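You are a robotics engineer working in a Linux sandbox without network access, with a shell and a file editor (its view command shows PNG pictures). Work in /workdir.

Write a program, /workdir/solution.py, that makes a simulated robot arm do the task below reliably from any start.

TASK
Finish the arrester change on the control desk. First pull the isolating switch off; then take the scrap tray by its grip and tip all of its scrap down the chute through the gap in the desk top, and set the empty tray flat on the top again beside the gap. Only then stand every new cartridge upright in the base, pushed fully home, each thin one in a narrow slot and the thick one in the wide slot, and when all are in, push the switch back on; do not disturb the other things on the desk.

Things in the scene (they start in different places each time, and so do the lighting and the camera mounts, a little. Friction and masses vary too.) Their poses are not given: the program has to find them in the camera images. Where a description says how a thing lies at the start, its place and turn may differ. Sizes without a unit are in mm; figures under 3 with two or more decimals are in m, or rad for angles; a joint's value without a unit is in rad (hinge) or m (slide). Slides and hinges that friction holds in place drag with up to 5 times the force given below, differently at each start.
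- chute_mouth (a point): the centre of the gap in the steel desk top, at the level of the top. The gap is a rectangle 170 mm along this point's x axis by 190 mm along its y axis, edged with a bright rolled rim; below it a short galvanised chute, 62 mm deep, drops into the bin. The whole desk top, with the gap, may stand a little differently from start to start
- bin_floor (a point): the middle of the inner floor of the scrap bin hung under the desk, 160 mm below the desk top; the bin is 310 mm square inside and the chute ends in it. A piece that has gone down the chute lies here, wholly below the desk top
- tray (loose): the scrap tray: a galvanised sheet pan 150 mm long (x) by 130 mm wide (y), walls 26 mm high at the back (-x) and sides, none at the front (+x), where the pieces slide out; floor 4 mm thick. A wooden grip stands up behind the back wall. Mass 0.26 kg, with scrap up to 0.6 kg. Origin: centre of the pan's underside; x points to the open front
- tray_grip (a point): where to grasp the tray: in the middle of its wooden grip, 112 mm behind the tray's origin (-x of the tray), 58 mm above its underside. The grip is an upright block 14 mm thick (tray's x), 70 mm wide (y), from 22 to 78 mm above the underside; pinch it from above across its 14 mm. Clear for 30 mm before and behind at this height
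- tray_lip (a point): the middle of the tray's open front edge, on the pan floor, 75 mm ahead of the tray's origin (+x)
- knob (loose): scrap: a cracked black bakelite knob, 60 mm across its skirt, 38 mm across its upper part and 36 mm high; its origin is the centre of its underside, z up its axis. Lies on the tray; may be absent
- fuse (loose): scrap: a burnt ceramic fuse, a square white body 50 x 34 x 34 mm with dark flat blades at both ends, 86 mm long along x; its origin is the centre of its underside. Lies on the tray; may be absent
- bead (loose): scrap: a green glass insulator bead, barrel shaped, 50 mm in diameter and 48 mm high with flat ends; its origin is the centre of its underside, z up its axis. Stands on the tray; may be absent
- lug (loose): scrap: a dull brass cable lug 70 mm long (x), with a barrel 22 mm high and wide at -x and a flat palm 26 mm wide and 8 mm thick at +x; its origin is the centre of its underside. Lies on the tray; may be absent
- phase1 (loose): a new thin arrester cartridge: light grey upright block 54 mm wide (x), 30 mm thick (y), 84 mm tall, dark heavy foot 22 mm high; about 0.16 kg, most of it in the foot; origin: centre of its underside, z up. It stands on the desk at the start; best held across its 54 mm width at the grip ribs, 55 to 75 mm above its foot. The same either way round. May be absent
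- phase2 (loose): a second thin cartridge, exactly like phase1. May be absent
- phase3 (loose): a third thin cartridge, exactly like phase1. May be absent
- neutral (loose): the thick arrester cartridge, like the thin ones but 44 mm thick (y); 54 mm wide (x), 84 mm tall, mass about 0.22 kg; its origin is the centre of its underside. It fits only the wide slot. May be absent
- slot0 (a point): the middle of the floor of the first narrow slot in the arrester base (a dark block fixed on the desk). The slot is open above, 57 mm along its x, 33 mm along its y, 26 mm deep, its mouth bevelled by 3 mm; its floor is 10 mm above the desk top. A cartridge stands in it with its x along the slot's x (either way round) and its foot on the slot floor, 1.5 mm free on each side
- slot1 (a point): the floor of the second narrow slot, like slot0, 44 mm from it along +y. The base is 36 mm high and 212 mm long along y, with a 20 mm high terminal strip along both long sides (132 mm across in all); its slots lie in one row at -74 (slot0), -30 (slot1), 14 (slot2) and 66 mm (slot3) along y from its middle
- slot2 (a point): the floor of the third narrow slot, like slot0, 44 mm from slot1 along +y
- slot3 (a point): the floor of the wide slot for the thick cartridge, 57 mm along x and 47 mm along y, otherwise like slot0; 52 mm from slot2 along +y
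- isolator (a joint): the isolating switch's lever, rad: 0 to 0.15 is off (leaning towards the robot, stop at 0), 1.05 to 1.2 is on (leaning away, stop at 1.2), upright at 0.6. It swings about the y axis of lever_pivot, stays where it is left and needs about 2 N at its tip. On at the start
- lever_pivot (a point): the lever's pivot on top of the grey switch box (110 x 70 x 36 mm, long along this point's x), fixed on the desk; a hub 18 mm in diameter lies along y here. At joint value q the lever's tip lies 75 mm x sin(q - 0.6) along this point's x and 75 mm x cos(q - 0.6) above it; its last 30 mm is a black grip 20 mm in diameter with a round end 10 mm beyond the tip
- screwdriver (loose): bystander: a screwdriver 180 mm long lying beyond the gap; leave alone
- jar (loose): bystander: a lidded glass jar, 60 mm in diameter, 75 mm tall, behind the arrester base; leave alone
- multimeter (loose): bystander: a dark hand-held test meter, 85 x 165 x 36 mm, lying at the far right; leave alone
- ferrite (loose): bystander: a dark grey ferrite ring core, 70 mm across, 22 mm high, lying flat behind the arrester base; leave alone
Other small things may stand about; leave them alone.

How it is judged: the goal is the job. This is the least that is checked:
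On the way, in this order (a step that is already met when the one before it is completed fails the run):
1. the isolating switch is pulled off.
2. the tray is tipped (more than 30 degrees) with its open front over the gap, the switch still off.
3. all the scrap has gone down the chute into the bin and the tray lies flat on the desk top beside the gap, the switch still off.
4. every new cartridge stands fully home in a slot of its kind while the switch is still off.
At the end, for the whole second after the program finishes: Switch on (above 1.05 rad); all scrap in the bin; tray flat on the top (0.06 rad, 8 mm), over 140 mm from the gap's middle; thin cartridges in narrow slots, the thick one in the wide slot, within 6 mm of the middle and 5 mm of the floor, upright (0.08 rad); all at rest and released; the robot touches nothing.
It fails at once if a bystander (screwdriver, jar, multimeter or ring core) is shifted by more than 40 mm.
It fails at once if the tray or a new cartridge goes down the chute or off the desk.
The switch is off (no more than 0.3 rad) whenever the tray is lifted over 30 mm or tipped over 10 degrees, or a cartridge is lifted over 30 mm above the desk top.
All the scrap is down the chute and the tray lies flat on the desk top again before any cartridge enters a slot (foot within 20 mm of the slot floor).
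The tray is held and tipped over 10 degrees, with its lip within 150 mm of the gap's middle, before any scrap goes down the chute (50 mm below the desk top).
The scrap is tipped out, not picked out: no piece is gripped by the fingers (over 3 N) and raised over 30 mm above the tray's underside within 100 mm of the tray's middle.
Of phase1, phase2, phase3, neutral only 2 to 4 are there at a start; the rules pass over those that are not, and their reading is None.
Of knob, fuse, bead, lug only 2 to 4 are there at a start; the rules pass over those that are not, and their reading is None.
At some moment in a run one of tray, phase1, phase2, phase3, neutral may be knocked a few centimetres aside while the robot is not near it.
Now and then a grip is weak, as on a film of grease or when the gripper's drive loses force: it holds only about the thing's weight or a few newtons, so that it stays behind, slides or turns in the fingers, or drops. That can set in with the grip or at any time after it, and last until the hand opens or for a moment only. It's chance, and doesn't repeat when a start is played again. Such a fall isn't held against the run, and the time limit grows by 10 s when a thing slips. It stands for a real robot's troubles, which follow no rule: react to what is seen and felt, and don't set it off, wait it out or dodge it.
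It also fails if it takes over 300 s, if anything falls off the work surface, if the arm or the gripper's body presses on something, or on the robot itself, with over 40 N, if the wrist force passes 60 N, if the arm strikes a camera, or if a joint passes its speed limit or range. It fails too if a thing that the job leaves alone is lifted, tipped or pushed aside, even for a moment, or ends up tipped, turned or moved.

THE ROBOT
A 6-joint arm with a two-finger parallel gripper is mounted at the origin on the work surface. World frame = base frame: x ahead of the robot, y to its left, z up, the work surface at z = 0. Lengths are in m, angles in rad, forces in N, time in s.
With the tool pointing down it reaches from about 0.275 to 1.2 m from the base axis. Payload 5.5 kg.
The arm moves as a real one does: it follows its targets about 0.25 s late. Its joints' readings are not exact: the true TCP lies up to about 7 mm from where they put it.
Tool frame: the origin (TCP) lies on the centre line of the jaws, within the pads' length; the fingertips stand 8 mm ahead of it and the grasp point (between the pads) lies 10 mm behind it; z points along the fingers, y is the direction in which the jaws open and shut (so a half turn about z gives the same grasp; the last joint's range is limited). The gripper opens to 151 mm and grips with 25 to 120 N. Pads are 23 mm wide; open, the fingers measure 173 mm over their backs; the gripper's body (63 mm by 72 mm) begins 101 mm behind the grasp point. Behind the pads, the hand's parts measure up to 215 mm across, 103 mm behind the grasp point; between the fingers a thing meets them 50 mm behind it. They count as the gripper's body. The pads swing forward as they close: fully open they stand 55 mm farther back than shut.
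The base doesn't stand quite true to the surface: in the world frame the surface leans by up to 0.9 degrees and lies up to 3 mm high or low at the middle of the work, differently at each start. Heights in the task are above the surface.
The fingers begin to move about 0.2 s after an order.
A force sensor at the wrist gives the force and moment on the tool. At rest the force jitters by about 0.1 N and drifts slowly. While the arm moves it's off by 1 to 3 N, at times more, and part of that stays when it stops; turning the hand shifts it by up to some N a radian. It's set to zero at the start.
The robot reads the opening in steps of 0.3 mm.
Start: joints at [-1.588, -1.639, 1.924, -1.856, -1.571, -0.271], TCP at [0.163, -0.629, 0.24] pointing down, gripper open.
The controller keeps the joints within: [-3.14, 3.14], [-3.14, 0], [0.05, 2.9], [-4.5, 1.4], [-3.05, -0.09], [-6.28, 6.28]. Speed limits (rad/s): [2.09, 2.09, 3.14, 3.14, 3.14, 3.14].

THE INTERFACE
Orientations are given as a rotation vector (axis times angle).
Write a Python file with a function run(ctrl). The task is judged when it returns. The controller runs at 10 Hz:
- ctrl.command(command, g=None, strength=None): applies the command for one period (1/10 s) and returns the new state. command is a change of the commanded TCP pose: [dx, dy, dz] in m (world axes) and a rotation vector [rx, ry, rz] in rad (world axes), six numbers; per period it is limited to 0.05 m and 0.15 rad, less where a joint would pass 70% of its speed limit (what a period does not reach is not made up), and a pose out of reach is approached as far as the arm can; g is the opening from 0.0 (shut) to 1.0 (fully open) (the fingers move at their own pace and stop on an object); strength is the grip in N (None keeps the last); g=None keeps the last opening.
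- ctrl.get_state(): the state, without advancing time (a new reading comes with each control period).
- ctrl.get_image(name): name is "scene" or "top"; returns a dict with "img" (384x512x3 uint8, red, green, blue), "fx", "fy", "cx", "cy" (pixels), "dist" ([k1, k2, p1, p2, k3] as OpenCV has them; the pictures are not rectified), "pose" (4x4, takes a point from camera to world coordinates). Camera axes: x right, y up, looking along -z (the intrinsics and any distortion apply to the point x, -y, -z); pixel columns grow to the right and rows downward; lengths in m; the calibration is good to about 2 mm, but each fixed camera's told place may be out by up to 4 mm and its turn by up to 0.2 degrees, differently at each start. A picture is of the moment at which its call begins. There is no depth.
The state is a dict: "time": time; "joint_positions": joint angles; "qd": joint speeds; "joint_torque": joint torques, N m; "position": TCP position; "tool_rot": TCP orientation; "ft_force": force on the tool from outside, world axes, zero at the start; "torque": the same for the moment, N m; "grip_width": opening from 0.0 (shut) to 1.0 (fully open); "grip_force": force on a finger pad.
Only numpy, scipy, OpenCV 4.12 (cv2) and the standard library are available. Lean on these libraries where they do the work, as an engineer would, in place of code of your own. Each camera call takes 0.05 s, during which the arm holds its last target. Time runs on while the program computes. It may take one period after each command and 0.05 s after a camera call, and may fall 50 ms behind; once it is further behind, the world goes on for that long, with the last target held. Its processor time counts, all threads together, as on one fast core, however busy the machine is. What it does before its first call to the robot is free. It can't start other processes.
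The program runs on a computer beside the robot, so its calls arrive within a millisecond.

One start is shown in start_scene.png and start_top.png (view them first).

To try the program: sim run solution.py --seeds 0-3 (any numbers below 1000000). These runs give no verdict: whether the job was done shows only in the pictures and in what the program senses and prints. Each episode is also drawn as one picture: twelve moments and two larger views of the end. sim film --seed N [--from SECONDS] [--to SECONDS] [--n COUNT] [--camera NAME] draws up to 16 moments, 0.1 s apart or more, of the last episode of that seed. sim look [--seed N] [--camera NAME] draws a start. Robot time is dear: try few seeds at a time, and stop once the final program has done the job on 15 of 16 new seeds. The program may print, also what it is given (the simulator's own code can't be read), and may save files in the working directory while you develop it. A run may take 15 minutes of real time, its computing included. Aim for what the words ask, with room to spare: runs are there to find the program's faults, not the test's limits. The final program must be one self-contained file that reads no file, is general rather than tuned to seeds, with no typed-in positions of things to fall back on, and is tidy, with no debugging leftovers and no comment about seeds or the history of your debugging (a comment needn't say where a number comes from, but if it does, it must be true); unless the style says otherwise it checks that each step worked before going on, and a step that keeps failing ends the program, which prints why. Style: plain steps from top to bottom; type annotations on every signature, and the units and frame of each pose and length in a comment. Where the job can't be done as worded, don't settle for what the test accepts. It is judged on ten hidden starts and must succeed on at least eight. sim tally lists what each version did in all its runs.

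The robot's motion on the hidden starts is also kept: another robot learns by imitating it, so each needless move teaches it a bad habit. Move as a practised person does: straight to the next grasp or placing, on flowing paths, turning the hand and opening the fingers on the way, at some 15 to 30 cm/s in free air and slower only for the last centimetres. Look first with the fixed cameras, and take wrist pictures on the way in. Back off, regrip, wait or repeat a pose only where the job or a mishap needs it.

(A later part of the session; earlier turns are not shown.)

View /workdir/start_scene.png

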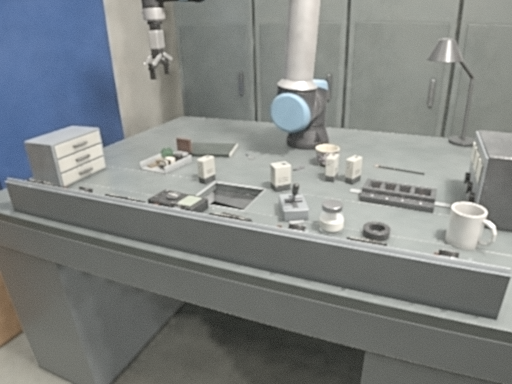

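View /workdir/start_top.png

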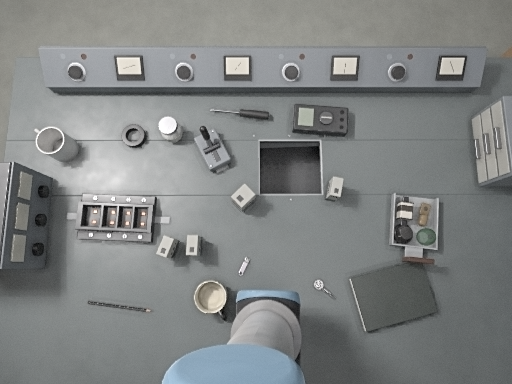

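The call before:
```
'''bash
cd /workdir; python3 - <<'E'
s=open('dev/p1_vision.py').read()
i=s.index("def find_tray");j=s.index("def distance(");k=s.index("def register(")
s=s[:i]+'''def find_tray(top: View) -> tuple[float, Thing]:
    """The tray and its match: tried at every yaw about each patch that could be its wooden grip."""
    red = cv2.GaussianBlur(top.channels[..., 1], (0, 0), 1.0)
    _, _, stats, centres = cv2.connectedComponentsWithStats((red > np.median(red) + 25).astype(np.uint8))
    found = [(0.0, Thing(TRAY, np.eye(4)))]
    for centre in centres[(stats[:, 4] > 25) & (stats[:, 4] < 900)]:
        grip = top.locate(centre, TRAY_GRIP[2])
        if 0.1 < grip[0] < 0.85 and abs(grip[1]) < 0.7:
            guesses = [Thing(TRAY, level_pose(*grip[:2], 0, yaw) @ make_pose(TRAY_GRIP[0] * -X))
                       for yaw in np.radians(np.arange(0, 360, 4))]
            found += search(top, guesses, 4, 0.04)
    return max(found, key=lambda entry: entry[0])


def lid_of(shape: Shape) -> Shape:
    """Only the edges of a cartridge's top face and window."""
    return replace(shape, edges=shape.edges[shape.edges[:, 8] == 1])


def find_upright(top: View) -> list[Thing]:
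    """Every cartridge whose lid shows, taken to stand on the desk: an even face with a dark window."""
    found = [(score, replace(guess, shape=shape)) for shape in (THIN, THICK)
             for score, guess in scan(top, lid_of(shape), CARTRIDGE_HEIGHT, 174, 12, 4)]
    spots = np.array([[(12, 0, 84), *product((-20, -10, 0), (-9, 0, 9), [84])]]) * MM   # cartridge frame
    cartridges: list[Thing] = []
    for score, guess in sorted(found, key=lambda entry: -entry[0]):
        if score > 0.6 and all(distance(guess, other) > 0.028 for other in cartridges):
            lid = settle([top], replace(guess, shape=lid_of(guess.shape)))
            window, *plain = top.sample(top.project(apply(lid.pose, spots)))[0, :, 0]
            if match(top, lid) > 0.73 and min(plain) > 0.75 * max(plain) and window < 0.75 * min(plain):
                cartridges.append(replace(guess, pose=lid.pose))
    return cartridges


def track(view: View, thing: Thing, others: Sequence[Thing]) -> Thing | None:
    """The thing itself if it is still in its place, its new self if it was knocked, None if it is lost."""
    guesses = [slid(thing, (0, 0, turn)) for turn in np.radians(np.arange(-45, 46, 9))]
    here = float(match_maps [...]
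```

View /tmp/a.png

```text
0 nn t 1.49 0.01 0.02 h 0.060 lip 0.020 yaw 43->90  lever 1.00 1.20 empty False False ['ok', 'ok', 'ok']
1 nnKn t 1.51 0.02 0.02 h 0.105 lip 0.020 yaw -112->-0  lever 1.15 1.20 empty False False ['ok', 'ok', 'ok', 'ok', 'ok']
2 nnn t 1.35 0.01 0.01 h 0.060 lip 0.020 yaw 96->90  lever 0.85 1.20 empty False False ['ok', 'ok', 'ok', 'ok']
3 nnnK t 1.52 0.02 0.01 h 0.060 lip 0.020 yaw -149->104  lever 0.95 1.20 empty False True ['ok', 'ok', 'ok', 'ok', 'ok']
4 nn t 1.25 0.01 0.02 h 0.105 lip 0.020 yaw -83->-0  lever 1.10 1.15 empty False True ['ok', 'ok', 'ok']
5 nnnK t 1.40 0.02 0.02 h 0.105 lip 0.020 yaw -127->90  lever 1.05 0.65 empty False False ['ok', 'ok', 'ok', 'ok', 'ok']
6 nnKn t 1.34 0.01 0.01 h 0.105 lip 0.020 yaw 158->90  lever 1.10 0.15 empty False False ['ok', 'ok', 'ok', 'ok', 'ok']
7 nnK t 1.43 0.01 0.03 h 0.105 lip 0.020 yaw 22->-0  lever 0.95 1.20 empty False False ['ok', 'ok', 'ok', 'ok']
8 nnn t 1.17 0.01 0.01 h 0.060 lip 0.020 yaw 59->90  lever 1.10 1.10 empty False True ['ok', 'ok', 'ok', 'ok']
9 nK t 1.56 0.01 0.01 h 0.060 lip 0.020 yaw 98->90  lever 1.00 1.20 empty False False ['ok', 'ok', 'ok']
10 nK t 1.23 0.01 0.01 h 0.060 lip 0.020 yaw 167->90  lever 1.10 1.20 empty False True ['ok', 'ok', 'ok']
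11 nK t 1.43 0.01 0.02 h 0.105 lip 0.020 yaw -39->-0  lever 1.10 1.20 empty False False ['ok', 'ok', 'ok']
12 nn t 1.43 0.01 0.03 h 0.060 lip 0.020 yaw -161->104  lever 1.10 1.20 empty False True ['ok', 'ok', 'ok']
13 nK t 1.55 0.01 0.02 h 0.060 lip 0.020 yaw 125->90  lever 1.10 1.15 empty False False ['ok', 'ok', 'ok']
14 nn t 1.41 0.01 0.02 h 0.060 lip 0.020 yaw 135->90  lever 0.90 1.20 empty False False ['ok', 'ok', 'ok']
15 nK t 1.47 0.01 0.01 h 0.060 lip 0.020 yaw 82->90  lever 1.15 1.05 empty False False ['ok', 'ok', 'ok']
16 nn t 1.17 0.01 0.02 h 0.060 lip 0.020 yaw -133->90  lever 1.10 1.20 empty False False ['ok', 'ok', 'ok']
17 nK t 1.24 0.01 0.02 h 0.060 lip 0.020 yaw -76->0  lever 1.15 1.20 empty True True ['ok', 'ok', 'ok']
18 nnKn t 1.31 0.01 0.02 h 0.105 lip 0.020 yaw 89->90  lever 1.15 1.15 empty False False ['ok', 'ok', 'ok', 'ok', 'ok']
19 Knn t 1.27 0.01 0.01 h 0.060 lip 0.020 yaw 86->90  lever 1.05 1.20 empty False False ['ok', 'ok', 'ok', 'ok']
20 nK t 1.28 0.01 0.01 h 0.060 lip 0.020 yaw 89->90  lever 1.00 1.15 empty False False ['ok', 'ok', 'ok']
21 nnn t 1.51 0.01 0.02 h 0.105 lip 0.020 yaw 48->90  lever 1.10 1.20 empty False False ['ok', 'ok', 'ok', 'ok']
22 nnK t 1.48 0.01 0.01 h 0.060 lip 0.020 yaw -104->90  lever 0.90 1.10 empty False False ['ok', 'ok', 'ok', 'ok']
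23 Knn t 1.42 0.01 0.01 h 0.060 lip 0.020 yaw 151->90  lever 0.90 1.20 empty False False ['ok', 'ok', 'ok', 'ok']
24 nnK t 1.35 0.01 0.01 h 0.060 lip 0.020 yaw -121->90  lever 1.05 1.20 empty False True ['ok', 'ok', 'ok', 'ok']
25 Kn t 1.35 0.01 0.03 h 0.060 lip 0.020 yaw -6->0  lever 1.10 1.20 empty False False ['ok', 'ok', 'ok']
26 nnnK t 1.39 0.01 0.02 h 0.060 lip 0.020 yaw 127->104  lever 1.05 1.20 empty False False ['ok', 'ok', 'ok', 'ok', 'ok']
27 nnnK t 1.44 0.01 0.01 h 0.060 lip 0.020 yaw 171->90  lever 1.00 1.10 empty False False ['ok', 'ok', 'ok', 'ok', 'ok']
28 nn t 1.36 0.01 0.02 h 0.060 lip 0.020 yaw -138->90  lever 0.90 1.20 empty False True ['ok', 'ok', 'ok']
29 nnKn t 1.60 0.01 0.02 h 0.060 lip 0.020 yaw 36->90  lever 1.05 1.15 empty False False ['ok', 'ok', 'ok', 'ok', 'ok']
30 nKn t 1.30 0.01 0.02 h 0.105 lip 0.020 yaw -109->0  lever 1.05 1.10 empty True True ['ok', 'ok', 'ok', 'ok']
31 nK t 1.19 0.01 0.02 h 0.060 lip 0.020 yaw 36->90  lever 0.90 1.20 empty False True ['ok', 'ok', 'ok']
32 nnKn t 1.65 0.01 0.01 h 0.060 lip 0.020 yaw 138->90  lever 1.10 1.05 empty False False ['ok', 'ok', 'ok', 'ok', 'ok']
33 nnKn t 1.47 0.02 0.02 h 0.060 lip 0.020 yaw -133->104  lever 1.10 1.20 empty False True ['ok', 'ok', 'ok', 'ok', 'ok']
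34 nK t 1.17 0.01 0.01 h 0.060 lip 0.020 yaw 152->90  lever 0.85 1.20 empty True True ['ok', 'ok', 'ok']
35 nnK t 1.49 0.01 0.02 h 0.105 lip 0.020 yaw 6->-0  lever 1.00 1.15 empty False False ['ok', 'ok', 'ok', 'ok']
36 nnn t 1.30 0.01 0.01 h 0.060 lip 0.020 yaw 118->90  lever 1.10 1.20 empty False False ['ok', 'ok', 'ok', 'ok']
37 nK t 1.20 0.01 0.01 h 0.060 lip 0.020 yaw 70->90  lever 1.10 1.15 empty False False ['ok', 'ok', 'ok']
38 nn t 1.14 0.01 0.02 h 0.060 lip 0.020 yaw -1->-0  lever 0.85 1.10 empty False False ['ok', 'ok', 'ok']
39 Knnn t 1.25 0.01 0.02 h 0.060 lip 0.020 yaw 111->90  lever 1.05 1.20 empty False False ['ok', 'ok', 'ok', 'ok', 'ok']
40 nnK t 1.44 0.01 0.01 h 0.060 lip 0.020 yaw 121->90  lever 1.05 1.15 empty False True ['ok', 'ok', 'ok', 'ok']
41 Kn t 1.36 0.01 0.01 h 0.060 lip 0.020 yaw 131->90  lever 1.05 1.20 empty False False ['ok', 'ok', 'ok']
42 nnnK t 1.35 0.01 0.01 h 0.060 lip 0.020 yaw 114->90  lever 1.05 1.20 empty False False ['ok', 'ok', 'ok', 'ok', 'ok']
43 nn t 1.23 0.01 0.01 h 0.060 lip 0.020 yaw 62->90  lever 0.90 1.20 empty False False ['ok', 'ok', 'ok']
44 Kn t 1.58 0.01 0.01 h 0.105 lip 0.020 yaw 105->90  lever 1.00 1.20 empty False False ['ok', 'ok', 'ok']
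45 nnKn t 1.38 0.01 0.02 h 0.105 lip 0.020 yaw -65->-0  lever 1.15 0.25 empty False False ['ok', 'ok', 'ok', 'ok', 'ok']
46 nK t 1.44 0.01 0.02 h 0.105 lip 0.020 yaw -23->0  lever 1.10 1.20 empty False True ['ok', 'ok', 'ok']
47 nnn t 1.37 0.01 0.02 h 0.105 lip 0.020 yaw -19->-0  lever 1.00 1.20 empty False True ['ok', 'ok', 'ok', 'ok']
```

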